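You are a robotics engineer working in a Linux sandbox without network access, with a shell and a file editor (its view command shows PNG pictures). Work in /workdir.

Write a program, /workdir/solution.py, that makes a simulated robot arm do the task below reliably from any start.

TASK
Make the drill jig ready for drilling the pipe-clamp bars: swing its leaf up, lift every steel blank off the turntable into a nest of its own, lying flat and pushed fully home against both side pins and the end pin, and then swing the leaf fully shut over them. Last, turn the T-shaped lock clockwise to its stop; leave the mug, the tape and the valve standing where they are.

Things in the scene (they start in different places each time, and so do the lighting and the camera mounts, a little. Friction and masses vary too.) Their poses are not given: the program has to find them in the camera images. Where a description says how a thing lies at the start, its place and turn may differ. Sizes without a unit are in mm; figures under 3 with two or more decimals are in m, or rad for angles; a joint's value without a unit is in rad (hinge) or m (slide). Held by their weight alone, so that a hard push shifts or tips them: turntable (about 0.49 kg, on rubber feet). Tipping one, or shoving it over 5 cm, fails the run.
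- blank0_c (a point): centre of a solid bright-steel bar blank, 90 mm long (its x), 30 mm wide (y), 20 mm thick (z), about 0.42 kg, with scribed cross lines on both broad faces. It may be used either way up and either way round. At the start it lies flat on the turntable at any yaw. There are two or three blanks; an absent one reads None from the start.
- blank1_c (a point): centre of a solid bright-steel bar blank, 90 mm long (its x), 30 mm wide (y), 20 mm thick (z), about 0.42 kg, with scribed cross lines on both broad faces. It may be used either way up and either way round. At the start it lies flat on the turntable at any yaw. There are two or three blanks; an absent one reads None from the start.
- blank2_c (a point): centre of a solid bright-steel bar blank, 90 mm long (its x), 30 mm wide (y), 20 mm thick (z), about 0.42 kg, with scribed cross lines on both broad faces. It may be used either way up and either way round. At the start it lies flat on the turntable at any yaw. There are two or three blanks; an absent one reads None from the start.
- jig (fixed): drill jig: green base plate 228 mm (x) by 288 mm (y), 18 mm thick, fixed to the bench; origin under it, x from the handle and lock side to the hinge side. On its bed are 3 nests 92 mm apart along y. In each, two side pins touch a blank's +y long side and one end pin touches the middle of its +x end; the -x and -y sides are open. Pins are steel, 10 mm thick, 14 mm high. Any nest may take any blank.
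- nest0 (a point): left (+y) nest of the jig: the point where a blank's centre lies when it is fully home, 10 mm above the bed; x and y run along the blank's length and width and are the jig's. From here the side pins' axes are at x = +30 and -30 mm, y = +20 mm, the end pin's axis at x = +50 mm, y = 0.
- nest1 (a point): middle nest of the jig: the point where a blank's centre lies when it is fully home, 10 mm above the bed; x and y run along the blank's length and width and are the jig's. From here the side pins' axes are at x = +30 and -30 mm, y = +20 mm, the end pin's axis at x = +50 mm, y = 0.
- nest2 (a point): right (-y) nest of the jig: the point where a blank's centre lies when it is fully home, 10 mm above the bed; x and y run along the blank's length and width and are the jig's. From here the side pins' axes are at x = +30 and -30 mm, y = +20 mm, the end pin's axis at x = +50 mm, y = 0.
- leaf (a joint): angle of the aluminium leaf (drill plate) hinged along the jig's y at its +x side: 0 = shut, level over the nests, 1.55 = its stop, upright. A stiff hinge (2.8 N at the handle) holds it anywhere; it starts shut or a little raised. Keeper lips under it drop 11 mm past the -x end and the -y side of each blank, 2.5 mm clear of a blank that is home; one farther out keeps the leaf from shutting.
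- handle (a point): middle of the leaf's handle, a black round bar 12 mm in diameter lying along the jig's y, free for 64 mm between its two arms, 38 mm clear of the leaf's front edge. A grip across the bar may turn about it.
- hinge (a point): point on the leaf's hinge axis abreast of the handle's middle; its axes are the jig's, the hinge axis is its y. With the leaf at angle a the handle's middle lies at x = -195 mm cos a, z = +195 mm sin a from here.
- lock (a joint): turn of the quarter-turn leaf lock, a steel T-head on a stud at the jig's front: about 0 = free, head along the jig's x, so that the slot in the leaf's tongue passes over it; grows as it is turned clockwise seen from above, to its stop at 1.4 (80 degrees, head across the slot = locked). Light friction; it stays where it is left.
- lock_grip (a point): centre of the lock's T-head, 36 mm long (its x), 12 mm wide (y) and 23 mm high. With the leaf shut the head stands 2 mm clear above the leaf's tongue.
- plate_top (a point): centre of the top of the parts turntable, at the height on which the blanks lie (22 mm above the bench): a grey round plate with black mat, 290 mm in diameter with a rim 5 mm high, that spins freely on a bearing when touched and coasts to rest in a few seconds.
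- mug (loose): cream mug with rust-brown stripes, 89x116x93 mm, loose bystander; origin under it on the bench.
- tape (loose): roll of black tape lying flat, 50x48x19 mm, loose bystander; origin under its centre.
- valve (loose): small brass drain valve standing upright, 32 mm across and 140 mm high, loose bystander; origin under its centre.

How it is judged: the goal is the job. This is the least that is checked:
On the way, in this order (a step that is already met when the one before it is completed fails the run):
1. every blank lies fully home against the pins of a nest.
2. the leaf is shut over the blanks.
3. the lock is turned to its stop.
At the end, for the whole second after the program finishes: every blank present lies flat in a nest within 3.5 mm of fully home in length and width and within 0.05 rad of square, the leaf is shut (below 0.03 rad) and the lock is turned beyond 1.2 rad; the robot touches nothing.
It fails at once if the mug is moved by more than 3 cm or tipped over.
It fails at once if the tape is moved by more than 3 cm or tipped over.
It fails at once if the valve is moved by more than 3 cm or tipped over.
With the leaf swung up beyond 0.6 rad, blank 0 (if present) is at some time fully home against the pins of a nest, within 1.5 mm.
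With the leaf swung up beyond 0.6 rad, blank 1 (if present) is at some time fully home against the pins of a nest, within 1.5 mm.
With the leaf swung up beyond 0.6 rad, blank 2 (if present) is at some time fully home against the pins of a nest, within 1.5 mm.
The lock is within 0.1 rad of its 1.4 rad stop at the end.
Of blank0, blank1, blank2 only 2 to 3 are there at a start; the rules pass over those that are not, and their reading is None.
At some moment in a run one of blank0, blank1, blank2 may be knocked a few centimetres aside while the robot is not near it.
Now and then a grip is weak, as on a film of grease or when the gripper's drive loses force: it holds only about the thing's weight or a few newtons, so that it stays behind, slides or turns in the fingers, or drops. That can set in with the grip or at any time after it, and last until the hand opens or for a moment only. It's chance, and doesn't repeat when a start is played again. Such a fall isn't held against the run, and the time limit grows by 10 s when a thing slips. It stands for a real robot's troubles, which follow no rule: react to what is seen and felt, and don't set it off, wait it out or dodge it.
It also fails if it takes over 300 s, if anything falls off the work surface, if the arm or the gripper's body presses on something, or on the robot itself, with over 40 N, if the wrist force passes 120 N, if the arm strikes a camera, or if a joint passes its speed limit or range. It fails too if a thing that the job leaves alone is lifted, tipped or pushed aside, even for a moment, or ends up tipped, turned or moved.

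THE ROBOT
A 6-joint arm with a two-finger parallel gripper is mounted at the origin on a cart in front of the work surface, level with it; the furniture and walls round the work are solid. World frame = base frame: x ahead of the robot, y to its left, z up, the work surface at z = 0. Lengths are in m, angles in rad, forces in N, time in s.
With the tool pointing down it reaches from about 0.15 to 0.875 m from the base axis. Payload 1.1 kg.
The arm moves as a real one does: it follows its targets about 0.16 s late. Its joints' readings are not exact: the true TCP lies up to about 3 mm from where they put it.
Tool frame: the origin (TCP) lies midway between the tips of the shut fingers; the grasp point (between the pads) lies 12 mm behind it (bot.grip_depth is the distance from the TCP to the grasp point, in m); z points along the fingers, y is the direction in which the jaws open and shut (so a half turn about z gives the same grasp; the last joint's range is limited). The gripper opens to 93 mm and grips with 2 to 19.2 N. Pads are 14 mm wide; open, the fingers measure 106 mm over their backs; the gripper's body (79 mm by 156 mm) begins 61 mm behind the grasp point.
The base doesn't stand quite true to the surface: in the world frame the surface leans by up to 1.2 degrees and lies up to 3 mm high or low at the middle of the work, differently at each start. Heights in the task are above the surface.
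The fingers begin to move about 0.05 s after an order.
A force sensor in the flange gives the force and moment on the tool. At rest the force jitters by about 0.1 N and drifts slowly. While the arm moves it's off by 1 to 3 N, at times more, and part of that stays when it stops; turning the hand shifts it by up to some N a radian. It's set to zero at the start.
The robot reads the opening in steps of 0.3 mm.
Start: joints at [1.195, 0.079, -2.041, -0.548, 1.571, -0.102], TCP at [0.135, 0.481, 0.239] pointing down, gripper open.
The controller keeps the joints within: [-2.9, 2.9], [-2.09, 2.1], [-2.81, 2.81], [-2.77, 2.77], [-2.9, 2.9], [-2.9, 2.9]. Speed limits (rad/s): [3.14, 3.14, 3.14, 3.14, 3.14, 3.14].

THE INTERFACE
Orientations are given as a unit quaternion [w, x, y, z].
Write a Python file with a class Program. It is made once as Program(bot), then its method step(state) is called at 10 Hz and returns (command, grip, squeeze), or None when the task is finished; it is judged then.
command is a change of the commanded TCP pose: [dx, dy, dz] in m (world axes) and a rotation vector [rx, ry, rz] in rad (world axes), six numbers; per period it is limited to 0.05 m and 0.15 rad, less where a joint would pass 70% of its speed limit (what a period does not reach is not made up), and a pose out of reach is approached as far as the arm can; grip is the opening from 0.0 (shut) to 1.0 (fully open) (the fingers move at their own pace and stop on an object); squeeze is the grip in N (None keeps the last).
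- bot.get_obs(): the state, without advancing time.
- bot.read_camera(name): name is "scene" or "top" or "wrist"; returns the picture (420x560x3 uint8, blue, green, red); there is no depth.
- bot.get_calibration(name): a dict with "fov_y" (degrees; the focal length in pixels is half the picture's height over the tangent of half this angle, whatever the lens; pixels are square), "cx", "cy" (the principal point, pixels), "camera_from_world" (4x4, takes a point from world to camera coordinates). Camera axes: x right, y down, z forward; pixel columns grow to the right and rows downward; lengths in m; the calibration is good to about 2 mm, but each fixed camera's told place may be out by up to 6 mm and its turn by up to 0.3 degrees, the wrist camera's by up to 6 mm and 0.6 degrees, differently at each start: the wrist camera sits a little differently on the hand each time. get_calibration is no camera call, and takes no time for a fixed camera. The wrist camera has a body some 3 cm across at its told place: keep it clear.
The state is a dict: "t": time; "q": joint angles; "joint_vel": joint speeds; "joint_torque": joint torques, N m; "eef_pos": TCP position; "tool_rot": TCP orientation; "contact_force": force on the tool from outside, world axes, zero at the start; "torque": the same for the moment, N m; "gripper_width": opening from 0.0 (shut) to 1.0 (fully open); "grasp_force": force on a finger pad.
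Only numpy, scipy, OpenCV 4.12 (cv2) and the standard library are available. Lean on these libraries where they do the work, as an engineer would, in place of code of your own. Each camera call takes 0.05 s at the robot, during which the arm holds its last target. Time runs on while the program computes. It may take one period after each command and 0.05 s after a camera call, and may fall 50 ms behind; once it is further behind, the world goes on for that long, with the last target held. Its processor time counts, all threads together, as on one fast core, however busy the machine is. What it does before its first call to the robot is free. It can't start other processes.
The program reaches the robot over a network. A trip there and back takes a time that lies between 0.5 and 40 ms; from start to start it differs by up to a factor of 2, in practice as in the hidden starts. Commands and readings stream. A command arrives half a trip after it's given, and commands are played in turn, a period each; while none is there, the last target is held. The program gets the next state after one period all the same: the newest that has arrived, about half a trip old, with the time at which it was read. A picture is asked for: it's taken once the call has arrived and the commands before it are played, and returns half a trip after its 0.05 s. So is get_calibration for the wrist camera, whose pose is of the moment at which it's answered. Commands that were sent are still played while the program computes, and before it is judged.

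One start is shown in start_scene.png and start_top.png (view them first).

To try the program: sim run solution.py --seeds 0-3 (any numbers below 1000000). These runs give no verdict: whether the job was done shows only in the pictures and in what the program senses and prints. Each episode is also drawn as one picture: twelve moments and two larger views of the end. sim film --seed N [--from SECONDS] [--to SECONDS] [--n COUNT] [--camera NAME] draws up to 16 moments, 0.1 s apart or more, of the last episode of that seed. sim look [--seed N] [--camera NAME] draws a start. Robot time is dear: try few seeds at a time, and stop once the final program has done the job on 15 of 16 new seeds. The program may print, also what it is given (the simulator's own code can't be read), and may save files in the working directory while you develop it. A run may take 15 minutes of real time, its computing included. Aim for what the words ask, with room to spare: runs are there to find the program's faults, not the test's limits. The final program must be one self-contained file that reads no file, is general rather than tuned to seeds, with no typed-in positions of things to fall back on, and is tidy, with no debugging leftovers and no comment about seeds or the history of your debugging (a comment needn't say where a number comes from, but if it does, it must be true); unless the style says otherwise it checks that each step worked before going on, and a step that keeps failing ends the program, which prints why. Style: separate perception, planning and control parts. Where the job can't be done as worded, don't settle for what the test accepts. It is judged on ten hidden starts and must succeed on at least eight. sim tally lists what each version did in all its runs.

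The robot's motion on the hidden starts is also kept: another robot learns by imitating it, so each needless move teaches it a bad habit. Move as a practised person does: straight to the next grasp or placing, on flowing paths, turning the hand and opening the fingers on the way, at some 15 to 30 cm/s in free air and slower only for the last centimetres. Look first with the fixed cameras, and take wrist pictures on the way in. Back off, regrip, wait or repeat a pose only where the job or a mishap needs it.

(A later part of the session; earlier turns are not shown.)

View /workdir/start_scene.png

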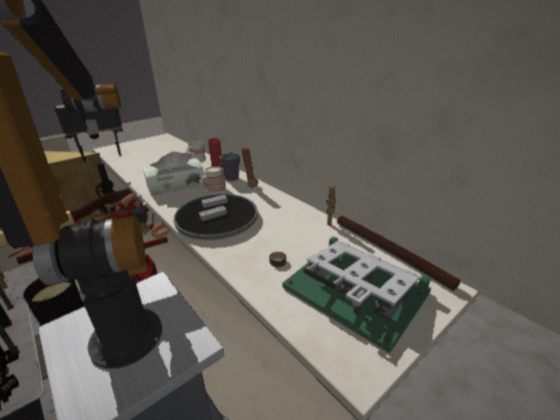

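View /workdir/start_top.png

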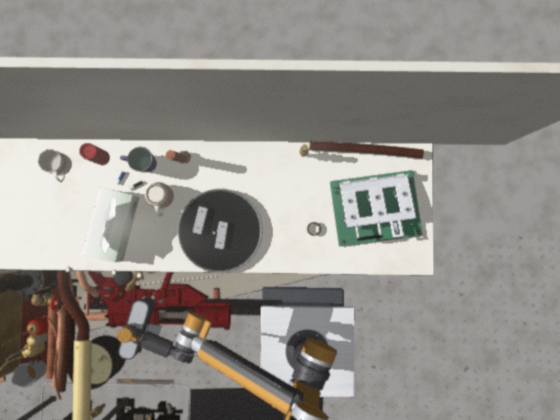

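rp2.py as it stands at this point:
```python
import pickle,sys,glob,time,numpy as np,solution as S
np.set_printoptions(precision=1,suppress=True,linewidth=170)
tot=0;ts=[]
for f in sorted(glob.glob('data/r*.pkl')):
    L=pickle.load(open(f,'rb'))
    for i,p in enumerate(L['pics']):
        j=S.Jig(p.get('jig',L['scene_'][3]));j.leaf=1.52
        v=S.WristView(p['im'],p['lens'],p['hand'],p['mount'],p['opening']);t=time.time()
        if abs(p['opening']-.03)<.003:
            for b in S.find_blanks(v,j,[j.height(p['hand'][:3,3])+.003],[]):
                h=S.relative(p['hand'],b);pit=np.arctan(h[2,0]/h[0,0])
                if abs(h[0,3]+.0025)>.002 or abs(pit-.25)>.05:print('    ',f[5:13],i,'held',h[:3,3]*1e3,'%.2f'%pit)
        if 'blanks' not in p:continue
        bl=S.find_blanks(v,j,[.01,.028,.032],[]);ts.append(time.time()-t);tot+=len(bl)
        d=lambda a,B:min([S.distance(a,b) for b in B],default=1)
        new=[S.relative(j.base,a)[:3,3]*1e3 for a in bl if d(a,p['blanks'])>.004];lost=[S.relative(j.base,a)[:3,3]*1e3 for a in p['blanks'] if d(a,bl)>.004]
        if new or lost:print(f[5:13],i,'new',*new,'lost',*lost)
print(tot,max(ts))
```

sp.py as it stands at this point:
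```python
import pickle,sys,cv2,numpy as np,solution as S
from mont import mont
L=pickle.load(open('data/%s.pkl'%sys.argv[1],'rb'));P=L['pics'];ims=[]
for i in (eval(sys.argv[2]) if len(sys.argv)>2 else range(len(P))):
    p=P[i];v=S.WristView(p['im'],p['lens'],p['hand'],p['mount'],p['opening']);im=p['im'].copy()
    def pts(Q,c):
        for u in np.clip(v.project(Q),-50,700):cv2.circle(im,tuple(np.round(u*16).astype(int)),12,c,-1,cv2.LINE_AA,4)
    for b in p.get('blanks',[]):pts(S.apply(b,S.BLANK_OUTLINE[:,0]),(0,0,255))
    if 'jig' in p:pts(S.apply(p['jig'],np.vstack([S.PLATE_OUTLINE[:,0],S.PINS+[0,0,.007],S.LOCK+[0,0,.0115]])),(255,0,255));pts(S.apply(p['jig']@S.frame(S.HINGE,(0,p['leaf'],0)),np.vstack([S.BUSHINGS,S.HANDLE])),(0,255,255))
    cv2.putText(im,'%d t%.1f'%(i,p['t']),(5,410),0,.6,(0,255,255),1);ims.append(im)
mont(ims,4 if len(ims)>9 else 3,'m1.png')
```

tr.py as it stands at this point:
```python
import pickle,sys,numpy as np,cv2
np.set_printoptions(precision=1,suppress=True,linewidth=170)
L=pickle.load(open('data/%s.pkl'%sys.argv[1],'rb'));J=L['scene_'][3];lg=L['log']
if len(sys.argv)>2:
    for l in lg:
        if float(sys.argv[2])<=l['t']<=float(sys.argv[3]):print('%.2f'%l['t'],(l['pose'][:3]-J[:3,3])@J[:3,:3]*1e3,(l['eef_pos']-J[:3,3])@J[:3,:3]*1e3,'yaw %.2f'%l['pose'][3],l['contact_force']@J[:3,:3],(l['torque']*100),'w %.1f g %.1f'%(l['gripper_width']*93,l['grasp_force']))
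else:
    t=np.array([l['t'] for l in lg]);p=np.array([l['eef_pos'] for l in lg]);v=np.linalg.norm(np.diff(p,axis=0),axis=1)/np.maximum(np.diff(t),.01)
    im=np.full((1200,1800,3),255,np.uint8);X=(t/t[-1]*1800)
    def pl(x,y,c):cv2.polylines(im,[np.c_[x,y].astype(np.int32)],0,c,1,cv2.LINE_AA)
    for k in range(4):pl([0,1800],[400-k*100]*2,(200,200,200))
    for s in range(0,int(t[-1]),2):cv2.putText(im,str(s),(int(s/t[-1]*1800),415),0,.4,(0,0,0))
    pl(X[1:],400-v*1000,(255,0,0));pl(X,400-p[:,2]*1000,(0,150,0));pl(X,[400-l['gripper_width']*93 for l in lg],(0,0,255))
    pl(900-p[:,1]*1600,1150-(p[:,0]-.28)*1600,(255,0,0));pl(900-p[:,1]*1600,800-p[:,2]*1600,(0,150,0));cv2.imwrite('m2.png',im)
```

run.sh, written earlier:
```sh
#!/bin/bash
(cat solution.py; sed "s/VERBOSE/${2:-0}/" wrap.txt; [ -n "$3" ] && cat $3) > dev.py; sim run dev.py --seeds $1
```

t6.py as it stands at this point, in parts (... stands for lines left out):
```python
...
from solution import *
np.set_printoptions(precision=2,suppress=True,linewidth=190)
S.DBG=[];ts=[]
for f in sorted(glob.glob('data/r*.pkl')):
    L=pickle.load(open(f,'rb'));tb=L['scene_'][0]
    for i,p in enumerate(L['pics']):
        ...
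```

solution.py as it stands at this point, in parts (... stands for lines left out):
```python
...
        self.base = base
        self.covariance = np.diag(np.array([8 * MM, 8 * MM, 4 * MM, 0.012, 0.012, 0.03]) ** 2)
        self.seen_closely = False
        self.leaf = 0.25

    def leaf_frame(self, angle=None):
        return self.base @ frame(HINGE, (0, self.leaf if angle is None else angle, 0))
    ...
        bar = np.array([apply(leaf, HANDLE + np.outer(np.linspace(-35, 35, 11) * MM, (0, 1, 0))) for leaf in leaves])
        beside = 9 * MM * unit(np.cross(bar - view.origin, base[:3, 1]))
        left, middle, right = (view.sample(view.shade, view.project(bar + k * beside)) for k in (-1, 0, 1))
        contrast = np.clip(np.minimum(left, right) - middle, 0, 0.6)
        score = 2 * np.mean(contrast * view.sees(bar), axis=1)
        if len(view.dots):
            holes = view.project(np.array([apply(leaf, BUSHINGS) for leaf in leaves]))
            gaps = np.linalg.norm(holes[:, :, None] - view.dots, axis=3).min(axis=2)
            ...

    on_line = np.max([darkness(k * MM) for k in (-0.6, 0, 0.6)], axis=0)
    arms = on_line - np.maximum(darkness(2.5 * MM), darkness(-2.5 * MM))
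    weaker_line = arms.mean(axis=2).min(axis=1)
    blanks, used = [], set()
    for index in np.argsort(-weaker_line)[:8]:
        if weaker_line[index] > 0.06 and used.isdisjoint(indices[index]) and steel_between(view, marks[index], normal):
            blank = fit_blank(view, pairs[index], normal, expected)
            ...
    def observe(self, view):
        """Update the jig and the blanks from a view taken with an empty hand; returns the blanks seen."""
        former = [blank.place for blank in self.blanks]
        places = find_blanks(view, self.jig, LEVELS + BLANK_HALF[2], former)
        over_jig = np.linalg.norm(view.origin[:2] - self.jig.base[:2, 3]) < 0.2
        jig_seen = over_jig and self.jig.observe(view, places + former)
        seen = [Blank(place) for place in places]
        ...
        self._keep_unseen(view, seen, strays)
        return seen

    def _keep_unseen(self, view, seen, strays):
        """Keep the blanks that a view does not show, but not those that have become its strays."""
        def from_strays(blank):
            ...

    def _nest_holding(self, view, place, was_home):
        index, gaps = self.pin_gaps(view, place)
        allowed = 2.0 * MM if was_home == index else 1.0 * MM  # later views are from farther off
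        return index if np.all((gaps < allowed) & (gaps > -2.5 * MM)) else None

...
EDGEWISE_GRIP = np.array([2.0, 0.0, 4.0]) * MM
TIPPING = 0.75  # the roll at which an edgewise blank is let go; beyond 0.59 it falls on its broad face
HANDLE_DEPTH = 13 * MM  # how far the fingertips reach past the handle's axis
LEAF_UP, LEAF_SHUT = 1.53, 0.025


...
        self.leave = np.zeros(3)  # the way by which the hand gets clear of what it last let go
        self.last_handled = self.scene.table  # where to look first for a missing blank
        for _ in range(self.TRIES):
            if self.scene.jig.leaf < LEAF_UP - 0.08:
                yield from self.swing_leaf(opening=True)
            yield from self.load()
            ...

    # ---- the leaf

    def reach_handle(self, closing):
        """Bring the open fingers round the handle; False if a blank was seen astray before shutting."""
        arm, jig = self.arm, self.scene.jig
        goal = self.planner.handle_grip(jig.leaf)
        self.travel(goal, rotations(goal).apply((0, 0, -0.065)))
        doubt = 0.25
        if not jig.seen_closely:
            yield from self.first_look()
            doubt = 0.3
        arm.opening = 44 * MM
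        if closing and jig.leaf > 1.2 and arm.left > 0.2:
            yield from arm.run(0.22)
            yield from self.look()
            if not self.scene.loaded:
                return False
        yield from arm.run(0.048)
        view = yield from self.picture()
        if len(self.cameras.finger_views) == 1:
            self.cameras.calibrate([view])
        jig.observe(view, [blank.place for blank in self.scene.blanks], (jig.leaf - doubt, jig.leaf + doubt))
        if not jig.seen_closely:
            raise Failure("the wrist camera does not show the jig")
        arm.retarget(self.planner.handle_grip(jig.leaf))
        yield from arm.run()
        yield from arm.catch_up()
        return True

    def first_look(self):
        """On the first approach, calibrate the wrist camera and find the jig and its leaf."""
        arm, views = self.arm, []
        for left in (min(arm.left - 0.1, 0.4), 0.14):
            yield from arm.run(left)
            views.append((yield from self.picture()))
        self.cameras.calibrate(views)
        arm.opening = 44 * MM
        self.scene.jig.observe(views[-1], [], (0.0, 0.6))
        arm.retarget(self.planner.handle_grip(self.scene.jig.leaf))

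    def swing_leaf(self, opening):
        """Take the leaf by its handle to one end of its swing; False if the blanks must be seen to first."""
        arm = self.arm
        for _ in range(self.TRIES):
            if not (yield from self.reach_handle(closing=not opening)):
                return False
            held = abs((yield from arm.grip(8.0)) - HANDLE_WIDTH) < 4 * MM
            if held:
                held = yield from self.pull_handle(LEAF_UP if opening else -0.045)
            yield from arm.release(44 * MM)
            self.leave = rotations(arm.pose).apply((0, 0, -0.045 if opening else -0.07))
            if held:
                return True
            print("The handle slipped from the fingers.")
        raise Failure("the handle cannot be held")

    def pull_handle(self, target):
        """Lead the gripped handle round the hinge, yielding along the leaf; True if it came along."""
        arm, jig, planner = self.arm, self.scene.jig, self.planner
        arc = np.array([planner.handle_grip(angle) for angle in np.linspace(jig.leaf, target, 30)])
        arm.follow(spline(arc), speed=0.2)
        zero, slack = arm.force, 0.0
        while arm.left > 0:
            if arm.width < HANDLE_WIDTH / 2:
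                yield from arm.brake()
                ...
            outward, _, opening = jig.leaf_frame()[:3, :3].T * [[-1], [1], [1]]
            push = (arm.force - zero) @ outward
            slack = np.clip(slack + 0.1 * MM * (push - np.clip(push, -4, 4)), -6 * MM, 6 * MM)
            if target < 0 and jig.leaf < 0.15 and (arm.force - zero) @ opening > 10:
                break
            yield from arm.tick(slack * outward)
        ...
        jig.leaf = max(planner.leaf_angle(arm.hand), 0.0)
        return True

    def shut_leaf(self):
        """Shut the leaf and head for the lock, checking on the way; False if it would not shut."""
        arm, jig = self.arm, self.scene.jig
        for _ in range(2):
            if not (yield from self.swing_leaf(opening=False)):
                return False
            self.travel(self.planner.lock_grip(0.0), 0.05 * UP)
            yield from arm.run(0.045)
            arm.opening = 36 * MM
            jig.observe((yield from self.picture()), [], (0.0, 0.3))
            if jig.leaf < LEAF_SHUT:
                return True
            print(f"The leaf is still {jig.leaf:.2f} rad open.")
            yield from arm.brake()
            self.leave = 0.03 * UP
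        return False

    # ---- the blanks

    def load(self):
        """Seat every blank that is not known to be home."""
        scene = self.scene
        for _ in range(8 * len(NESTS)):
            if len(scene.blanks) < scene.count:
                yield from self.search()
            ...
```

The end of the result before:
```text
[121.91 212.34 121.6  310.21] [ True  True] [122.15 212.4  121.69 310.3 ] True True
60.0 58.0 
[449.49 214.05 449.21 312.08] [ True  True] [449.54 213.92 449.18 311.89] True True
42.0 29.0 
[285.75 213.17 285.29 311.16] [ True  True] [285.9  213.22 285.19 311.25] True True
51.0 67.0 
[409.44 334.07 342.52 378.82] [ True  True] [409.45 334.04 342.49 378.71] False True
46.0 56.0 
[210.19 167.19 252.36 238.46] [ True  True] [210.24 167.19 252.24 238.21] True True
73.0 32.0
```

```bash
cd /workdir && sed 's/^    blanks, used = \[\], set()/    blanks, used = [], set();print([(view.project(marks[i]).astype(int).ravel().tolist(),arms[i].round(2).ravel().tolist()) for i in np.argsort(-weaker_line)[:4]])/' solution.py > s2.py; python3 - <<'E'
import pickle,numpy as np,cv2
from s2 import *
L=pickle.load(open('data/r3488208.pkl','rb'));p=L['pics'][16];j=Jig(p['jig']);j.leaf=1.52
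v=WristView(p['im'],p['lens'],p['hand'],p['mount'],p['opening']);print(len(find_blanks(v,j,[.01,.028,.032],[])))
b=p['blanks'][2];print(v.darkness[305:318,268:304:2].round(1))
E
rm s2.py
```

```text
[([122, 212, 121, 310], [0.27000001072883606, 0.25999999046325684, 0.1899999976158142, 0.1899999976158142]), ([449, 213, 449, 311], [0.25999999046325684, 0.2800000011920929, 0.17000000178813934, 0.14000000059604645]), ([451, 185, 449, 311], [0.49000000953674316, 0.009999999776482582, 0.15000000596046448, 0.07999999821186066]), ([120, 184, 121, 310], [0.009999999776482582, 0.1899999976158142, 0.17000000178813934, 0.18000000715255737])]
2
[[0.3 0.3 0.3 0.3 0.2 0.1 0.  0.  0.  0.  0.  0.  0.  0.  0.  0.  0.  0. ]
 [0.3 0.3 0.3 0.3 0.3 0.2 0.  0.  0.  0.1 0.  0.  0.  0.  0.  0.  0.  0. ]
 [0.3 0.3 0.3 0.3 0.3 0.2 0.  0.  0.2 0.2 0.1 0.  0.  0.  0.  0.  0.  0. ]
 [0.3 0.3 0.3 0.3 0.3 0.3 0.  0.1 0.4 0.4 0.2 0.  0.  0.  0.  0.  0.  0. ]
 [0.3 0.2 0.2 0.2 0.2 0.2 0.  0.2 0.5 0.7 0.2 0.1 0.1 0.1 0.  0.  0.  0.1]
 [0.2 0.2 0.2 0.2 0.2 0.2 0.1 0.4 0.7 0.8 0.5 0.2 0.1 0.1 0.1 0.1 0.1 0.2]
 [0.2 0.2 0.2 0.2 0.2 0.2 0.2 0.6 0.8 0.7 0.7 0.2 0.2 0.2 0.2 0.2 0.2 0.2]
 [0.2 0.2 0.2 0.2 0.2 0.2 0.2 0.5 0.8 0.8 0.6 0.2 0.2 0.2 0.2 0.2 0.2 0.2]
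 [0.1 0.1 0.1 0.1 0.1 0.1 0.1 0.3 0.8 0.8 0.4 0.1 0.1 0.1 0.1 0.1 0.1 0.1]
 [0.1 0.  0.  0.  0.  0.  0.  0.2 0.5 0.4 0.1 0.  0.  0.  0.  0.  0.  0. ]
 [0.1 0.  0.  0.  0.  0.  0.  0.1 0.2 0.1 0.  0.  0.  0.  0.  0.  0.  0. ]
 [0.1 0.  0.  0.  0.  0.  0.  0.  0.1 0.1 0.  0.  0.  0.  0.  0.  0.  0. ]
 [0.1 0.  0.  0.  0.  0.  0.  0.  0.  0.  0.  0.  0.  0.  0.  0.  0.  0. ]]
```

```bash
cd /workdir && python3 rp2.py > a.txt; python3 - <<'E'
exec(open('ed.py').read())
rep("    weaker_line = arms.mean(axis=2).min(axis=1)","    weaker_line = np.maximum(arms, 0).mean(axis=2).min(axis=1)  # a shadow may wipe out one arm of a line")
rep("np.argsort(-weaker_line)[:8]","np.argsort(-weaker_line)[:14]")
save()
E
python3 rp2.py > b.txt; diff a.txt b.txt
cat > inj2.txt <<'E'
_rng=np.random.default_rng(int(time.time()*1000));_I=dict(n=0,k=0,armed=True,y=_rng.uniform(150,175))
_P2=Program
class Program(_P2):
    def step(s,st):
        r=super().step(st)
        if r is None:return r
        a=s.arm;hold=a.opening==0 and abs(a.width-.03)<.002 and a.squeeze>19
        y=abs(((a.pose[:3]-s.scene.jig.base[:3,3])@s.scene.jig.base[:3,1]))*1e3
        if hold and y>230:_I['far']=True
        if hold and _I.get('far') and _I['n']<2 and y<_I['y']:
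            _I.update(n=_I['n']+1,far=False,k=2);_say('INJECT drop at',y)
        if not hold and not _I['k']:_I['far']=False
        if _I['k']:_I['k']-=1;return r[0],.37,r[2]
        return r
E
./run.sh 100-102 0 inj2.txt
```

```text
16c16
< r3283068 18 new lost [  6.8 -91.8  29.6]
---
> r3283068 18 new [  8.5 -92.   35. ] lost [  6.8 -91.8  29.6]
47d46
< r3488208 16 new lost [-0.1 -0.2 29.4]
52c51,52
< r3654523 10 new lost [ -43.7 -165.1   60.1]
---
> r3654523 7 new [105.9 -44.1  69.2] lost
> r3654523 10 new [ 161.  -161.7   60.3] lost [ -43.7 -165.1   60.1]
90c90
< 319 0.023809432983398438
---
> 323 0.03318953514099121
seed 100: ran (45.51 s, 0.53 s of it while the program computed)
  peaks (forces smoothed over 0.04 s; joint_speed as a share of its limit): {'wrist_N': 74.06, 'joint_speed': 0.5}
  printed:
      8.9  pic 3 known 2 / 2
      9.4  pic 4 (-223 364 30.6 y-1.72) (-116 415 30.0 y2.09) known 2 / 2
     11.8 INJECT drop at 140.17794411639014
    The blank slipped from the fingers.
     12.9  pic 5 known 1 / 2
     14.2  pic 6 known 1 / 2
     15.5  pic 7 (-54 183 9.1 y2.67) known 2 / 2
     15.5 search 2.5s None
     16.2  pic 8 (-50 184 11.5 y2.65) known 2 / 2
     16.7  pic 9 (-54 184 8.5 y2.68) known 2 / 2
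     21.2  pic 11 n0[0.08 0.15 0.04] known 2 / 2
     22.5  pic 12 known 2 / 2
     23.0  pic 13 (-111 414 24.8 y2.08) known 2 / 2
     25.3 INJECT drop at 132.01832589851512
    The blank slipped from the fingers.
     26.4  pic 14 (-20 203 11.7 y2.48) known 2 / 2
     27.3  pic 15 n0[ 1.77 -4.68 -5.55] known 2 / 2
     27.6  pic 16 n0[ 0.02 -0.64 -0.78] (-21 206 6.7 y2.49) known 2 / 2
     33.5  pic 18 n1[ 0.1  -0.04 -0.15] n0[-0.01 -0.68 -0.88] known 2 / 2
     34.2  pic 19 n0[ 0.2  -0.94  0.02] known 2 / 2
    The handle slipped from the fingers.
    The handle slipped from the fingers.
    The handle slipped from the fingers.
    The handle slipped from the fingers.
    Stopped: the handle cannot be held.
    r4450906 cpu [0.06 0.08 0.08 0.68] mount [-0.62 -4.87  0.19 -2.07 -0.48 -5.35] leaf 1.406
seed 101: ran (99.74 s, 0.5 s of it while the program computed)
  peaks (forces smoothed over 0.04 s; joint_speed as a share of its limit): {'wrist_N': 24.37, 'joint_speed': 0.56}
  printed:
      8.5  pic 3 (-78 -312 33.9 y-0.65) known 2 / 2
      8.9  pic 4 (-77 -312 35.1 y-0.65) (-120 -431 35.2 y0.28) known 2 / 2
     11.3 INJECT drop at 154.89151164873007
    The blank slipped from the fingers.
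     12.5  pic 5 known 1 / 2
     13.8  pic 6 (-47 -119 33.0 y-2.89) known 2 / 2
     13.8 search 1.3s None
     13.9  pic 7 (-47 -119 33.0 y-2.89) known 2 / 2
     14.6  pic 8 (-47 -118 33.0 y-2.90) known 2 / 2
    A blank stood on its narrow side.
     19.3  pic 9 (-81 -314 35.8 y-0.64) (-159 -341 36.3 y0.73) known 2 / 2
     19.9  pic 10 (-82 -313 35.9 y-0.64) (-160 -341 36.5 y0.74) known 2 / 2
     22.1 INJECT drop at 140.14158867880892
    The blank slipped from the fingers.
     23.6  pic 11 (-31 -200 11.1 y0.23) known 2 / 2
     24.3  pic 12 known 2 / 2
     24.7  pic 13 (-31 -200 10.4 y0.22) known 2 / 2
     29.2  pic 15 n2[-0.12  0.06 -0.02] known 2 / 2
     30.1  pic 16 (-82 -312 33.6 y-0.64) n2[-2.22 -0.49 -0.55] known 2 / 2
     30.6  pic 17 (-82 -312 34.4 y-0.64) known 2 / 2
     35.7  pic 19 n1[-0.05  0.02 -0.07] n2[-0.06  0.22  0.23] known 2 / 2
     36.5  pic 20 n1[0.12 0.43 0.23] known 2 / 2
    The leaf is still 0.13 rad open.
    The leaf is still 0.13 rad open.
    The leaf is still 0.12 rad open.
    The leaf is still 0.13 rad open.
    The leaf is still 0.12 rad open.
    The leaf is still 0.12 rad open.
    The leaf is still 0.12 rad open.
    The leaf is still 0.12 rad open.
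    Stopped: the leaf does not shut over the blanks.
    r4509619 cpu [0.06 0.06 0.1  0.69] mount [-1.21 -3.4   1.32  3.77 -0.65  5.  ] leaf 0.125
seed 102: ran (53.67 s, 0.48 s of it while the program computed)
  peaks (forces smoothed over 0.04 s; joint_speed as a share of its limit): {'wrist_N': 22.47, 'joint_speed': 0.53}
  printed:
     10.0  pic 3 (-7 592 28.7 y3.12) (-45 500 29.0 y-1.62) (83 516 28.4 y-1.41) known 3 / 3
     10.4  pic 4 (-8 593 27.2 y3.12) (81 517 26.2 y-1.41) (-47 502 27.6 y-1.62) known 3 / 3
     13.0 INJECT drop at 137.8856823702416
    The blank slipped from the fingers.
     14.2  pic 5 (-35 180 10.1 y2.92) known 3 / 3
     15.0  pic 6 (-35 180 9.4 y2.92) known 3 / 3
     15.4  pic 7 (-35 180 10.0 y2.92) known 3 / 3
     20.3  pic 9 n2[-0.12 -0.08 -0.01] known 3 / 3
     22.8  pic 10 (70 482 27.0 y-1.83) (54 607 27.3 y2.73) known 3 / 3
     23.4  pic 11 (69 482 26.6 y-1.83) (52 606 26.1 y2.73) known 3 / 3
     23.9  pic 12 (69 482 26.2 y-1.83) (53 607 25.8 y2.73) known 3 / 3
     27.0 INJECT drop at 131.27930145755334
    The blank slipped from the fingers.
     28.6  pic 13 n2[-0.15 -0.11 -0.04] (3 235 10.3 y2.95) known 3 / 3
     29.4  pic 14 known 3 / 3
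     29.9  pic 15 (2 235 9.1 y2.96) known 3 / 3
     34.3  pic 17 n0[-0.05 -0.02 -0.06] known 3 / 3
     35.9  pic 18 (74 483 29.5 y-1.83) known 3 / 3
     36.3  pic 19 (72 482 30.2 y-1.83) known 3 / 3
     42.0  pic 21 n0[ 0.07 -0.12 -0.18] n2[0.09 0.27 0.3 ] n1[0.06 0.12 0.04] known 3 / 3
     42.7  pic 22 n0[-0.24  0.09 -0.09] n1[0.05 0.51 0.27] known 3 / 3
     52.4 turn_lock 3.5s None
    r4444140 cpu [0.06 0.07 0.08 0.66] mount [ 0.41  3.09 -5.15  2.32 -3.72  0.96] leaf 0.004
seed 100 drawn, picture: /workdir/pics/film_31_100.png
seed 101 drawn, picture: /workdir/pics/film_31_101.png
seed 102 drawn, picture: /workdir/pics/film_31_102.png
3 run
```

```bash
cd /workdir && python3 sp.py r4450906 "range(18,len(P))"; cp m1.png m3.png; python3 sp.py r4509619 "range(19,28)"; python3 tr.py r4450906 34 39.5
```

View /workdir/m3.png

View /workdir/m1.png

View /workdir/pics/film_31_101.png

```text
34.08 [ 15.1  22.1 204.2] [ -6.1  12.8 165.7] yaw 0.64 [-4.3 -0.6 -0.8] [ 5.2 24.1 -2.9] w 44.1 g 0.0
34.24 [ 23.   25.9 219. ] [  5.   18.2 187.1] yaw 0.78 [-4.   0.9 -0.3] [ 4.  23.2 -3.4] w 44.1 g 0.0
34.34 [ 30.9  29.7 233.8] [ 10.1  20.9 196.4] yaw 0.91 [-2.6 -0.1 -0.7] [ 4.5 25.9 -3.8] w 44.1 g 0.0
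34.44 [ 38.8  33.5 248.6] [ 17.6  24.3 210. ] yaw 1.04 [-3.   0.2 -0.4] [ 4.6 22.9 -1.6] w 44.1 g 0.0
34.54 [ 46.8  37.3 263.4] [ 25.5  28.  224.8] yaw 1.18 [-2.4  0.6 -0.5] [ 4.8 24.3 -1.2] w 44.1 g 0.0
34.64 [ 56.8  41.  273.9] [ 33.3  31.8 239.6] yaw 1.31 [-2.6 -0.4  0.2] [ 4.2 22.8 -1.4] w 44.1 g 0.0
34.74 [ 68.4  43.  269.2] [ 41.4  35.6 254.3] yaw 1.38 [-2.4 -0.8  0.1] [ 3.7 23.2 -0.9] w 44.1 g 0.0
34.84 [ 75.7  43.  257.5] [ 50.5  39.3 267.3] yaw 1.38 [-0.7 -1.4 -0. ] [ 3.4 22.8  0. ] w 44.1 g 0.0
35.01 [ 72.8  43.3 248.2] [ 64.9  43.2 271.4] yaw 1.39 [-0.7 -0.4  0.9] [ 3.2 23.2 -0.6] w 44.1 g 0.0
35.11 [ 67.7  43.5 240.9] [ 70.8  43.6 265.5] yaw 1.39 [0.4 1.  1.9] [ 3.2 19.1  0.7] w 44.1 g 0.0
35.21 [ 65.8  43.7 234.4] [ 72.4  43.7 254.2] yaw 1.40 [-0.  -0.1  1.3] [ 2.8 21.   0.3] w 44.1 g 0.0
35.31 [ 68.6  43.7 229.6] [ 70.3  43.9 246.2] yaw 1.40 [-0.2  0.   1.5] [ 2.7 21.1 -0. ] w 44.1 g 0.0
35.41 [ 70.8  43.7 226. ] [ 68.3  44.1 240.7] yaw 1.40 [-0.8  1.3  1.2] [ 3.9 21.4  1.2] w 44.1 g 0.0
35.51 [ 72.   43.7 224.1] [ 67.9  44.3 234.4] yaw 1.40 [-0.  -0.1  1.2] [ 2.4 18.8  0.2] w 44.1 g 0.0
35.61 [ 72.   43.7 224.1] [ 69.6  44.3 232.4] yaw 1.40 [-42.2   1.9  28. ] [ 86.1 362.5  11.4] w 43.8 g 16.2
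35.71 [ 72.   43.7 224.1] [ 70.2  44.2 232.3] yaw 1.40 [-62.5   2.5  38.1] [126.4 559.3  13.3] w 43.3 g 23.9
35.81 [ 72.   43.7 224.1] [ 70.6  44.3 232.4] yaw 1.40 [-63.3   2.4  39.6] [123.8 558.6  11.1] w 42.5 g 24.8
35.91 [ 72.   43.7 224.1] [ 70.7  44.3 232.5] yaw 1.40 [-63.2   2.1  39.6] [124.6 558.9  10.8] w 42.5 g 24.8
36.01 [ 72.   43.7 224.1] [ 73.4  44.4 234.2] yaw 1.40 [-30.5   2.1  30.3] [ 52.3 168.7  13.1] w 34.6 g 16.7
36.11 [ 72.   43.7 224.1] [ 78.4  44.6 238.9] yaw 1.40 [ 0.8  2.5 25.5] [ -17.1 -237.6   17.8] w 13.8 g 11.8
36.21 [ 72.   43.7 224.1] [ 80.2  44.8 241.5] yaw 1.40 [ 0.9  2.  28.1] [ -17.5 -241.5   17.1] w 1.9 g 13.1
36.31 [ 72.   43.7 224.1] [ 80.5  44.8 241.8] yaw 1.40 [ 1.1  2.  27.9] [ -17.4 -239.    16.9] w 0.5 g 13.3
36.41 [ 72.   43.7 224.1] [ 79.9  44.7 240.8] yaw 1.40 [-3.2  1.2 22.9] [  -6.1 -127.6   11.8] w 5.4 g 11.1
36.51 [ 72.   43.7 224.1] [ 76.5  44.4 235.5] yaw 1.40 [-40.8   1.9  34.6] [ 64.6 267.    8.7] w 28.4 g 21.4
36.61 [ 72.   43.7 224.1] [ 75.3  44.4 235. ] yaw 1.40 [-34.9   1.2  32.8] [ 49.4 229.6   3.9] w 30.9 g 18.5
36.71 [ 72.   43.7 224.1] [ 75.3  44.4 235. ] yaw 1.40 [-34.6   0.9  33.1] [ 48.4 227.7   3.4] w 30.9 g 18.4
36.81 [ 72.   43.7 224.1] [ 75.3  44.4 235. ] yaw 1.40 [-34.7   0.9  33. ] [ 49.6 227.7   2.8] w 30.9 g 18.3
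36.91 [ 72.   43.7 224.1] [ 75.3  44.4 235. ] yaw 1.40 [-34.4   0.9  33.1] [ 48.8 227.6   3. ] w 30.9 g 18.3
37.01 [ 72.   43.7 224.1] [ 75.3  44.4 235. ] yaw 1.40 [-34.8   1.   32.8] [ 48.6 227.6   3.1] w 30.9 g 18.3
37.11 [ 70.4  43.7 227.2] [ 75.3  44.4 235. ] yaw 1.40 [-34.9   1.   33.2] [ 49.6 226.7   3.4] w 30.9 g 18.3
37.21 [ 65.7  43.6 236.6] [ 75.2  44.4 235. ] yaw 1.40 [-33.7   0.8  32.1] [ 48.2 227.2   3.4] w 31.1 g 17.6
37.31 [ 58.   43.5 252.3] [ 73.3  44.4 234.3] yaw 1.40 [-30.   -0.   24.5] [ 33.  236.8  -7.4] w 34.9 g 13.8
37.41 [ 50.   43.4 268.4] [ 68.3  44.8 233.7] yaw 1.40 [-0.3  1.4  0.5] [ 8.8 20.9  3.3] w 42.5 g 0.0
37.51 [ 45.1  43.4 278.2] [ 62.4  45.2 241.9] yaw 1.40 [0.3 0.2 0.9] [ 2.8 20.3  0.5] w 43.8 g 0.0
37.61 [ 46.2  43.4 276. ] [ 55.6  45.2 257.2] yaw 1.40 [-0.5  1.1  0.7] [ 3.5 19.7  1.2] w 44.1 g 0.0
37.71 [ 52.   43.4 264.3] [ 49.8  45.1 270.9] yaw 1.40 [-0.3  0.7  2. ] [ 3.2 19.5 -0. ] w 44.1 g 0.0
37.81 [ 58.   43.5 252.2] [ 47.7  44.9 276.2] yaw 1.40 [-0.6  0.4  2.1] [ 2.4 18.  -1. ] w 44.1 g 0.0
37.98 [ 61.1  44.9 243. ] [ 51.   44.4 266.1] yaw 1.39 [-0.6  0.6  1.3] [ 3.3 19.7  0.2] w 44.1 g 0.0
38.08 [ 63.4  45.9 236.1] [ 54.6  43.9 257.9] yaw 1.38 [-0.7  0.3  0.7] [ 2.5 18.7  0.3] w 44.1 g 0.0
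38.17 [ 65.9  46.  231.1] [ 58.6  44.1 247.9] yaw 1.38 [-0.3  0.1  1. ] [ 2.7 19.3 -0.2] w 44.1 g 0.0
38.27 [ 67.8  46.  227.3] [ 61.6  45.3 239.9] yaw 1.38 [-0.2  0.4  0.6] [ 2.9 19.9  0.2] w 44.1 g 0.0
38.38 [ 68.8  46.  225.1] [ 64.3  46.2 234.2] yaw 1.38 [-0.8  0.7  1. ] [ 3.6 19.5  0.7] w 44.1 g 0.0
38.48 [ 68.8  46.  225.1] [ 66.9  46.4 231.6] yaw 1.38 [-10.1   0.6   8.9] [10.2 69.1 -1.1] w 43.8 g 5.1
38.58 [ 68.8  46.  225.1] [ 69.3  46.3 232.4] yaw 1.38 [-30.2   1.2  23.6] [ 49.2 230.8   3. ] w 43.8 g 13.4
38.67 [ 68.8  46.  225.1] [ 69.8  46.4 232.6] yaw 1.38 [-29.9   1.3  24.1] [ 46.5 225.8   0.5] w 42.8 g 13.4
38.77 [ 68.8  46.  225.1] [ 70.   46.4 232.6] yaw 1.38 [-29.9   1.3  24.4] [ 45.9 226.6   0.6] w 42.5 g 13.6
38.88 [ 68.8  46.  225.1] [ 71.   46.4 233.7] yaw 1.38 [-1.3  0.1 14.6] [ -23.2 -109.    -0. ] w 38.4 g 7.0
38.98 [ 68.8  46.  225.1] [ 75.4  46.5 238.7] yaw 1.38 [ 1.2  1.8 23.9] [ -23.4 -206.7   12. ] w 14.3 g 10.8
39.08 [ 68.8  46.  225.1] [ 77.2  46.6 241.4] yaw 1.38 [ 0.6  1.9 26.4] [ -25.2 -219.5   11.7] w 1.9 g 12.3
39.17 [ 68.8  46.  225.1] [ 77.4  46.6 241.7] yaw 1.38 [ 0.5  1.8 26.2] [ -26.  -216.3   11.2] w 0.5 g 12.6
39.27 [ 68.8  46.  225.1] [ 76.9  46.6 240.7] yaw 1.38 [-3.3  1.2 20.7] [ -13.  -108.1    5.8] w 5.4 g 10.4
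39.38 [ 68.8  46.  225.1] [ 73.8  46.5 235.6] yaw 1.38 [-3.2 -0.4 10.2] [-16.  -31.6  -5.7] w 30.3 g 5.1
39.48 [ 67.3  46.  228.3] [ 71.6  46.4 233.4] yaw 1.38 [-32.1   0.7  26.4] [ 40.4 231.3  -3.5] w 39.0 g 14.8
```

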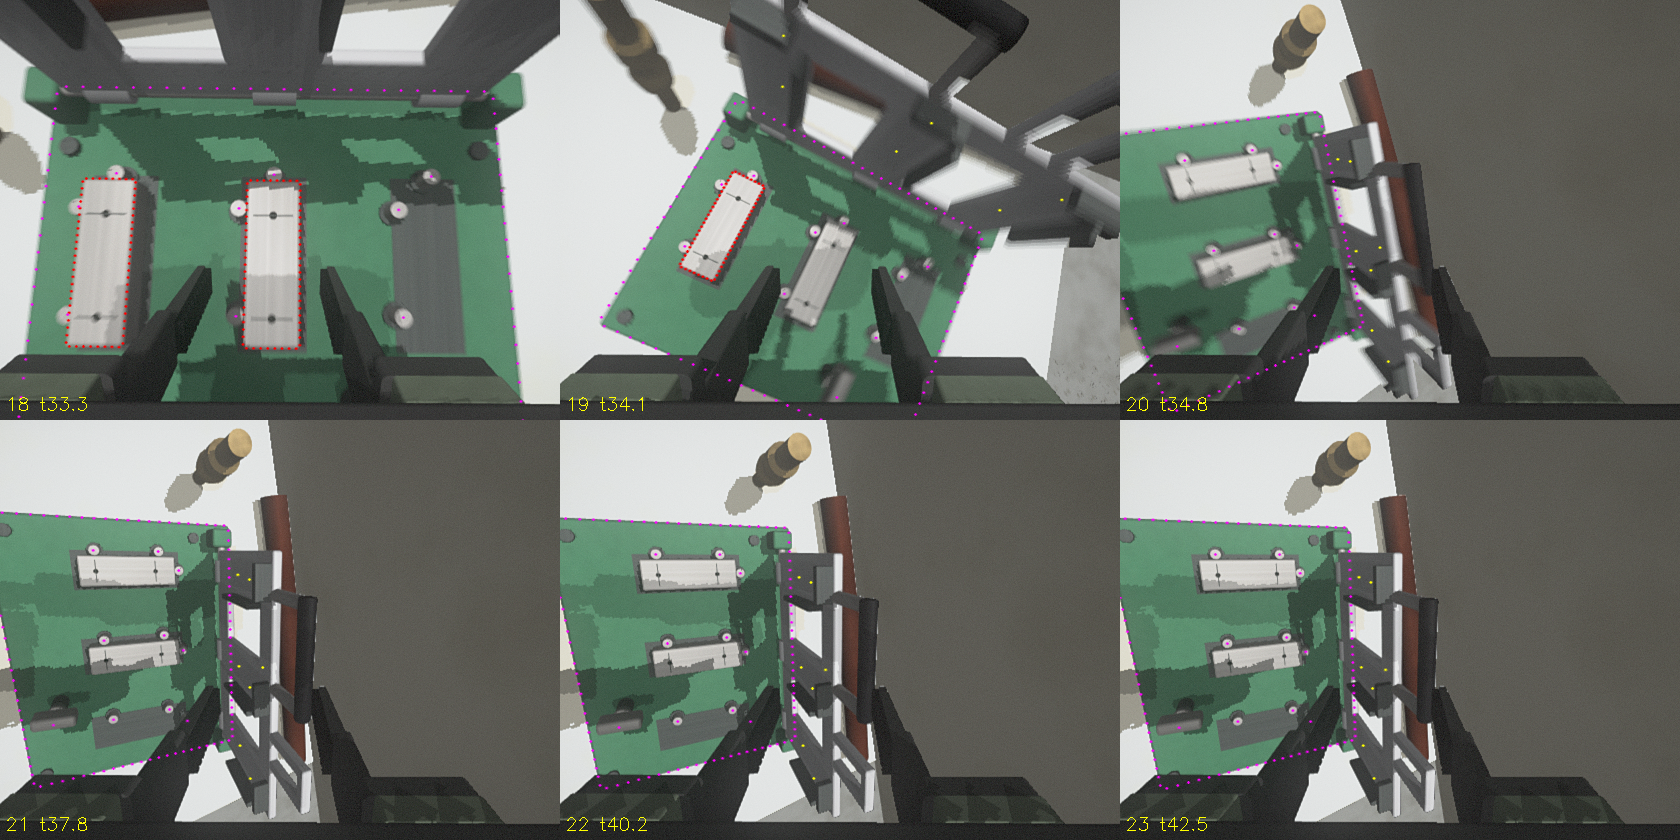

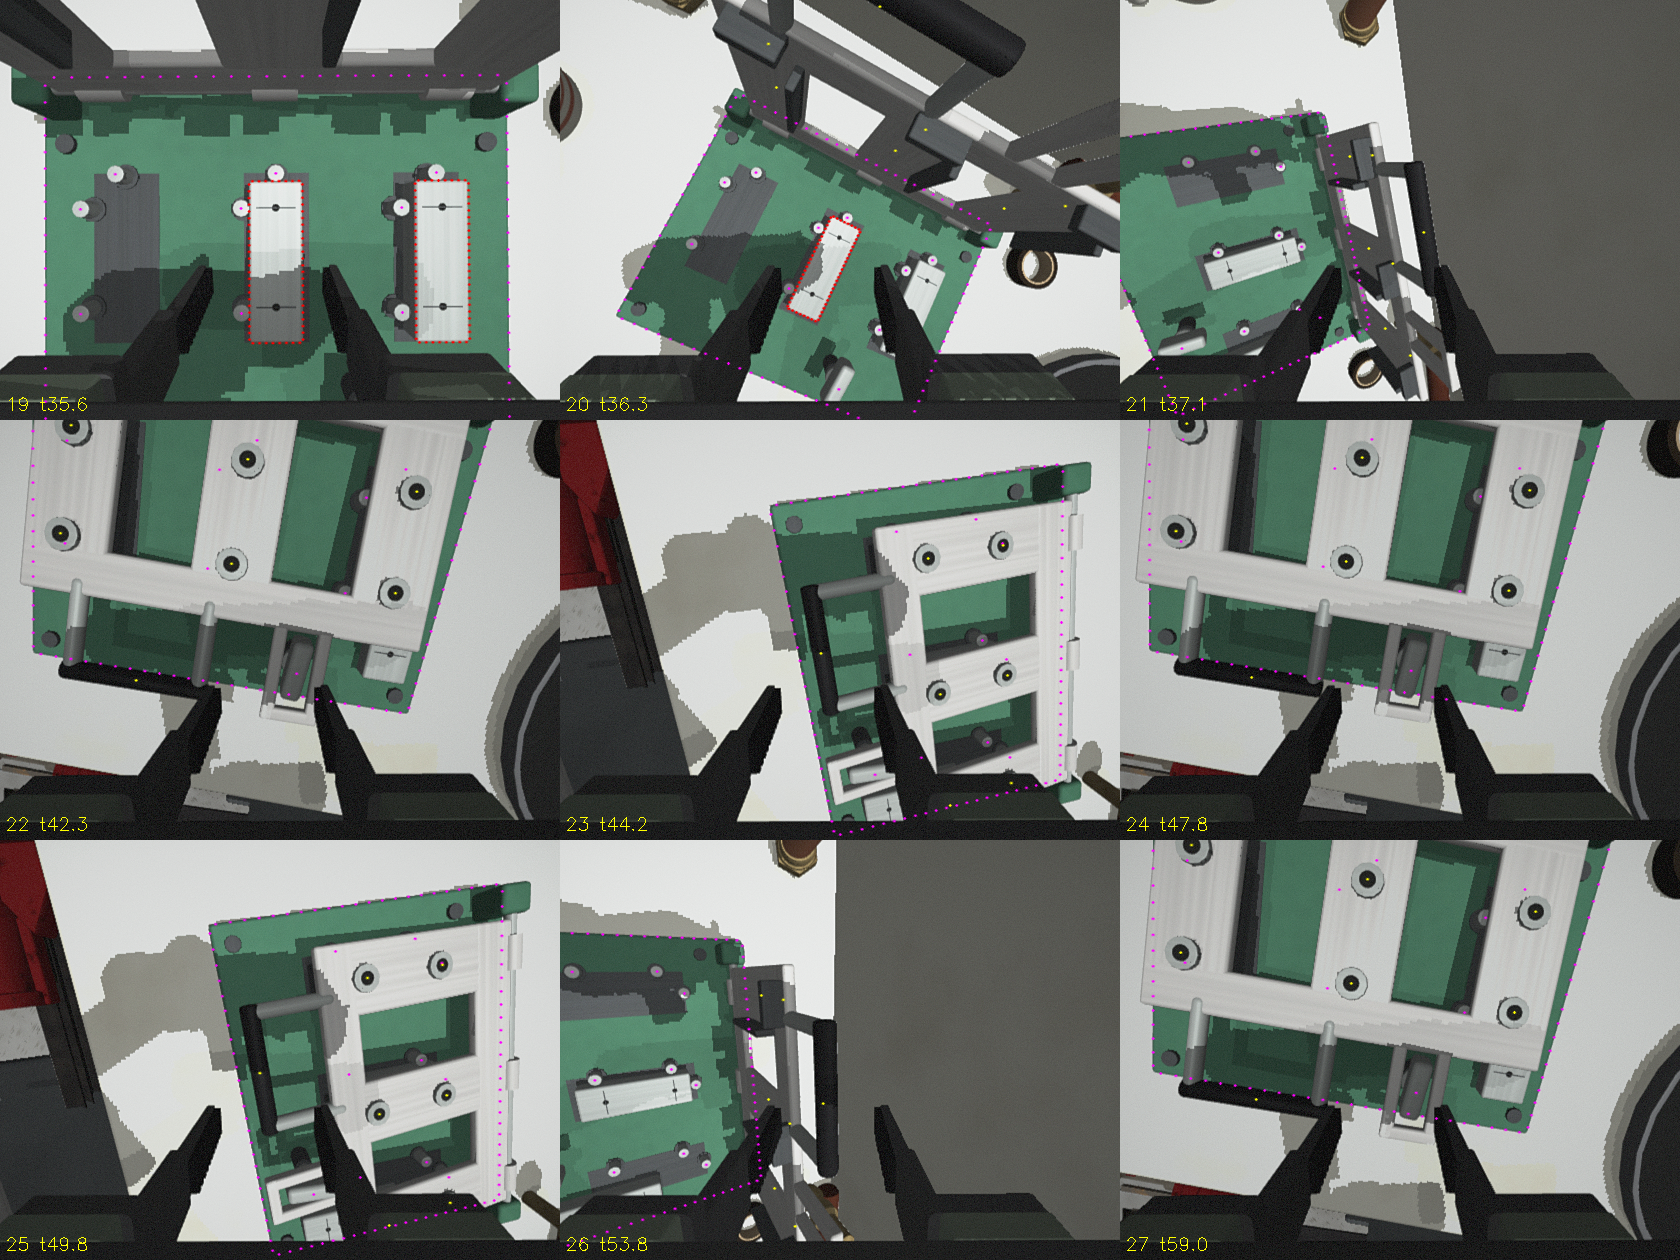

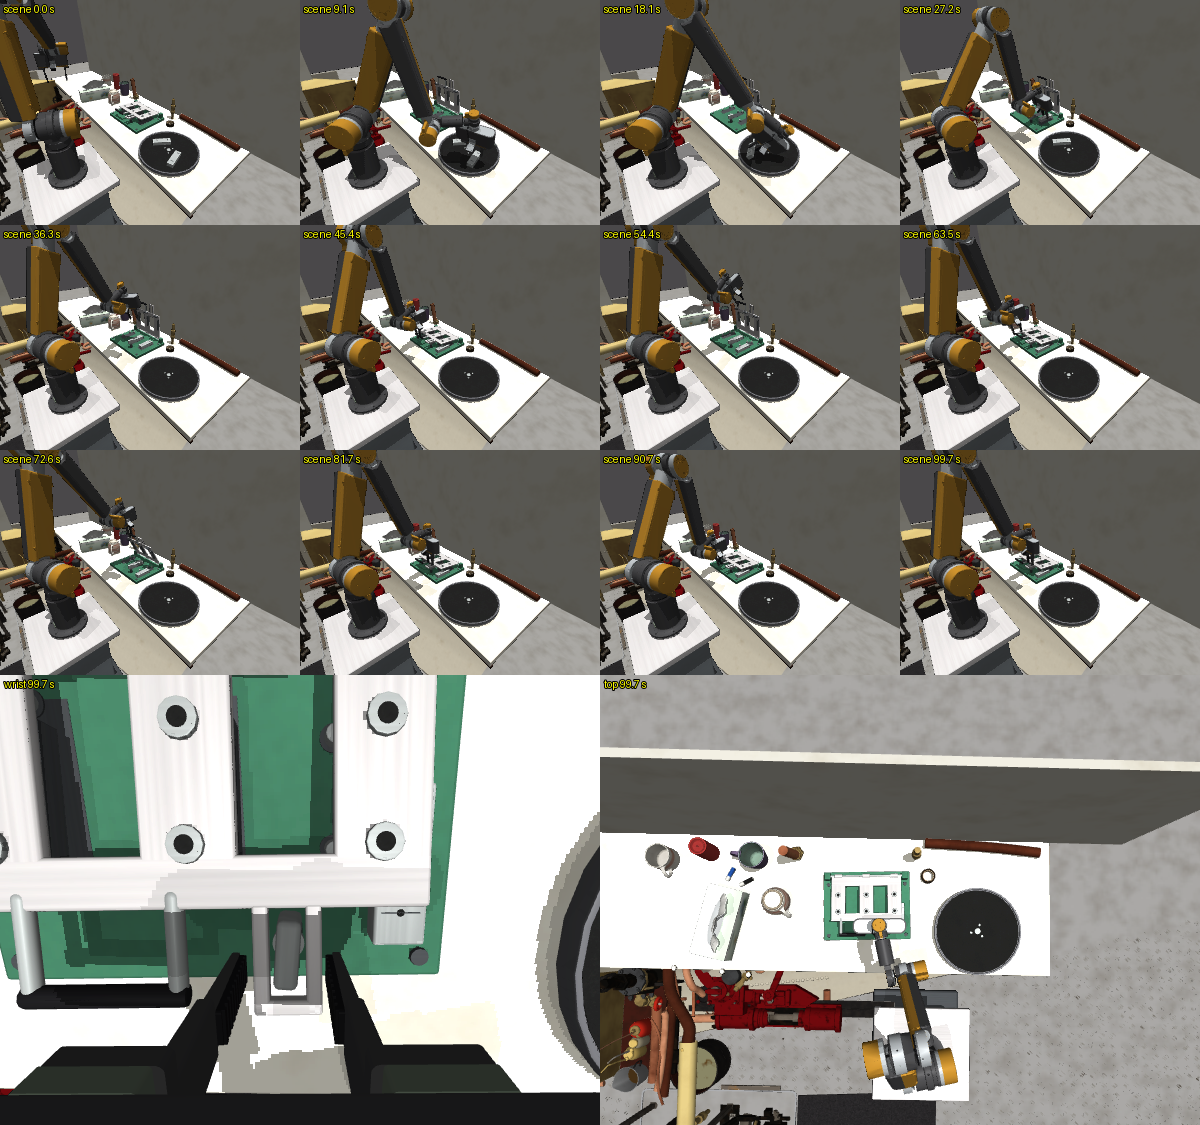

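```bash
cd /workdir && cat > e4.py <<'E'
exec(open('ed.py').read())
rep('''        contrast = np.clip(np.minimum(left, right) - middle, 0, 0.6)
        score = 2 * np.mean(contrast * view.sees(bar), axis=1)
''','''        black = np.clip((65 - view.sample(view.grey, view.project(bar))) / 35, 0, 1)
        contrast = np.clip(np.minimum(left, right) - middle, 0, 0.6)
        score = 2 * np.mean(black * contrast * view.sees(bar), axis=1)
''')
rep('''        self.leaf = 0.25
''','''        self.leaf, self.leaf_doubt = 0.25, 0.3
''')
rep('''        places = find_blanks(view, self.jig, LEVELS + BLANK_HALF[2], former)
''','''        places = [place for place in find_blanks(view, self.jig, LEVELS + BLANK_HALF[2], former)
                  if self.jig.height(place[:3, 3]) < self.level_at(place[:3, 3]) + 35 * MM
                  and view.sees(apply(place, BLANK_MARKS), self.jig.leaf_boxes()).all()]
''')
rep('''    def _keep_unseen(''','''    def astray_under_leaf(self, view):
        """Whether a blank shows beside the shut leaf or through its windows, where none should be."""
        level = BED + BLANK_HALF[2]
        return any(self.jig.height(place[:3, 3]) < level + 6 * MM and self.nearest(place, 10 * MM) is None
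                   for place in find_blanks(view, self.jig, [BLANK_HALF[2], level], []))

    def doubt_nests(self):
        for blank in self.blanks:
            blank.nest = None

    def _keep_unseen(''')
between('        allowed = 2.0 * MM if was_home','# =====','''        low, high = -2.5 * MM, 1.0 * MM
        if was_home == index:  # only a knock can have moved it since
            low, high = -6 * MM, (2 * MM if np.linalg.norm(place[:3, 3] - view.origin) < 0.24 else 6 * MM)
        return index if np.all((gaps > low) & (gaps < high)) else None


''')
between('    def reach_handle(','    def first_look(','''    def reach_handle(self, closing):
        """Bring the open fingers round the handle; False if a blank was seen astray before shutting."""
        arm, scene, jig = self.arm, self.scene, self.scene.jig
        goal = self.planner.handle_grip(jig.leaf)
        approach = rotations(goal).apply((0, 0, -0.065))
        self.travel(goal, approach)
        if not jig.seen_closely:
            yield from self.first_look()
        arm.opening = 44 * MM
        nests_in_view = closing and jig.leaf > 1.2
        if nests_in_view and arm.left > 0.2:
            yield from arm.run(0.22)
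            yield from self.look()
            if not scene.loaded:
                return False
        yield from arm.run(0.048)
        view = yield from self.picture()
        if len(self.cameras.finger_views) == 1:
            self.cameras.calibrate([view])
        if jig.leaf_doubt:
            jig.observe(view, [blank.place for blank in scene.blanks], jig.leaf + jig.leaf_doubt * np.array([-1, 1]))
        elif nests_in_view:
            scene.observe(view)
            if not scene.loaded:
                self.leave = approach / 2
                return False
        if not jig.seen_closely:
            raise Failure("the wrist camera does not show the jig")
        arm.retarget(self.planner.handle_grip(jig.leaf))
        yield from arm.run()
        yield from arm.catch_up()
        return True

''')
between('    def swing_leaf(','    def pull_handle(','''    def swing_leaf(self, opening):
        """Take the leaf by its handle to one end of its swing; False if the blanks must be seen to first."""
        arm, jig = self.arm, self.scene.jig
        for _ in range(self.TRIES):
            if not (yield from self.reach_handle(closing=not opening)):
                return False
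            held = abs((yield from arm.grip(8.0)) - HANDLE_WIDTH) < 4 * MM
            if held:
                held = yield from self.pull_handle(LEAF_UP if opening else -0.045)
            blocked = held and not opening and jig.leaf > LEAF_BLOCKED
            if blocked:
                print("Something keeps the leaf from shutting.")
                self.scene.doubt_nests()
                held = yield from self.pull_handle(LEAF_UP)
            yield from arm.release(44 * MM)
            self.leave = rotations(arm.pose).apply((0, 0, -0.045 if jig.leaf > 1 else -0.07))
            jig.leaf_doubt = 0.0 if held else 0.25
            if held or blocked:
                return not blocked
            print("The handle slipped from the fingers.")
        raise Failure("the handle cannot be held")

''')
rep("if target < 0 and jig.leaf < 0.15 and (arm.force - zero) @ opening > 10:","if target < 0 and (arm.force - zero) @ opening > (10 if jig.leaf < 0.2 else 16):")
rep("LEAF_UP, LEAF_SHUT = 1.53, 0.025","LEAF_UP, LEAF_BLOCKED, LEAF_SHUT = 1.53, 0.055, 0.025")
between('    def shut_leaf(','    # ---- the blanks','''    def shut_leaf(self):
        """Shut the leaf and head for the lock, checking on the way; False if the blanks must be seen to."""
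        arm, scene, jig = self.arm, self.scene, self.scene.jig
        for _ in range(2):
            if not (yield from self.swing_leaf(opening=False)):
                return False
            self.travel(self.planner.lock_grip(0.0), 0.05 * UP)
            yield from arm.run(0.045)
            arm.opening = 36 * MM
            view = yield from self.picture()
            jig.observe(view, [], (0.0, 0.3))
            astray = scene.astray_under_leaf(view)
            if jig.leaf < LEAF_SHUT and not astray:
                return True
            print("A blank has left its nest." if astray else f"The leaf is still {jig.leaf:.2f} rad open.")
            yield from arm.brake()
            self.leave = 0.03 * UP
            if astray:
                break
        scene.doubt_nests()
        return False

''')
rep("if self.scene.jig.leaf < LEAF_UP - 0.08:","if self.scene.jig.leaf_doubt or self.scene.jig.leaf < LEAF_UP - 0.08:")
save()
E
python3 e4.py; cat > t10.py <<'E'
import pickle,glob,numpy as np,types
from solution import *
for f in sorted(glob.glob('data/r*.pkl')):
    L=pickle.load(open(f,'rb'));o=[]
    for i,p in enumerate(L['pics']):
        if 'jig' not in p or 'blanks' in p or abs(p['opening']-.03)<.004 or p['opening']<.025:continue
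        v=WristView(p['im'],p['lens'],p['hand'],p['mount'],p['opening']);l=p['leaf']
        a=Jig._search_leaf(v,p['jig'],l-.3,l+.3);x=''
        if l<.2:
            j=Jig(p['jig']);j.leaf=l;x=''.join(' B%s'%(relative(j.base,b)[:3,3]*1e3).round() for b in find_blanks(v,j,[.01,.028],[]))
        o.append('%d:%.2f>%.2f%s'%(i,l,a,x))
    print(f[5:13],*o[:9],sep='  ')
    lg=L['log'];J=L['scene_'][3];pl=Planner(types.SimpleNamespace(jig=Jig(J)),None)
    print('      hand angle at release',['%.3f'%pl.leaf_angle(hand_frame(a)) for a,b in zip(lg,lg[1:]) if a['open']==0 and abs(b['open']-.044)<1e-4][:5])
E
python3 t10.py
```

```text
r3060350  1:0.24>0.27  2:0.25>0.24  18:1.53>1.53  19:0.00>0.01
      hand angle at release ['1.523', '-0.022']
r3242062  1:0.30>0.33  2:0.30>0.31  16:1.53>1.53  17:0.01>0.00
      hand angle at release ['1.515', '-0.029']
r3245375  1:0.04>0.01  2:0.06>0.06  24:1.52>1.52  25:0.00>0.00
      hand angle at release ['1.505', '-0.024']
r3283068  1:0.36>0.30  2:0.41>0.40
      hand angle at release ['1.483']
r3286361  1:0.17>0.18  2:0.17>0.17  3:0.18>0.18  31:1.54>1.54  32:0.01>0.02
      hand angle at release ['0.185', '1.524', '-0.034']
r3462947  1:0.40>0.37  2:0.40>0.39  12:1.52>1.39  13:0.00>0.01
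      hand angle at release ['1.505', '-0.033']
r3479123  1:0.27>0.30  2:0.28>0.28  21:1.55>1.53  22:0.00>0.00
      hand angle at release ['1.516', '-0.041']
r3482906  1:0.34>0.34  2:0.34>0.33  16:1.53>1.53  17:0.00>0.00
      hand angle at release ['1.524', '-0.025']
r3488208  1:0.17>0.17  2:0.17>0.16  18:1.53>1.53  19:0.01>0.02
      hand angle at release ['1.540', '-0.038']
r3512649  1:0.30>0.36  2:0.30>0.30  12:1.51>1.51  13:0.00>0.00
      hand angle at release ['1.499', '-0.027']
r3523201  1:0.39>0.35  2:0.39>0.37  12:1.54>1.54  13:0.00>0.01
      hand angle at release ['1.522', '-0.022']
r3644688  1:0.08>0.13  2:0.13>0.12
      hand angle at release ['1.527']
r3654523  1:0.07>0.06  2:0.09>0.09
      hand angle at release ['1.523']
r3674878  1:0.27>0.28  2:0.27>0.27  10:1.53>1.39
      hand angle at release ['1.533']
r3762678  1:-0.01>0.00  2:0.02>0.02
      hand angle at release ['1.525']
r4444140  1:-0.01>0.00  2:0.02>0.02  23:1.53>1.53  24:0.00>0.01
      hand angle at release ['1.519', '-0.027']
r4450906  1:0.27>0.28  2:0.27>0.26  20:1.41>1.33  21:1.41>1.33  22:1.41>1.33  23:1.41>1.54
      hand angle at release ['1.539', '1.470', '1.456', '1.454', '1.456']
r4509619  1:0.07>0.07  2:0.09>0.08  21:1.55>1.54  22:0.13>0.12  23:0.12>0.12  24:0.13>0.13  25:0.12>0.11  26:1.52>1.52  27:0.12>0.12
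      hand angle at release ['1.522', '0.040', '0.070', '1.514', '0.041']
```

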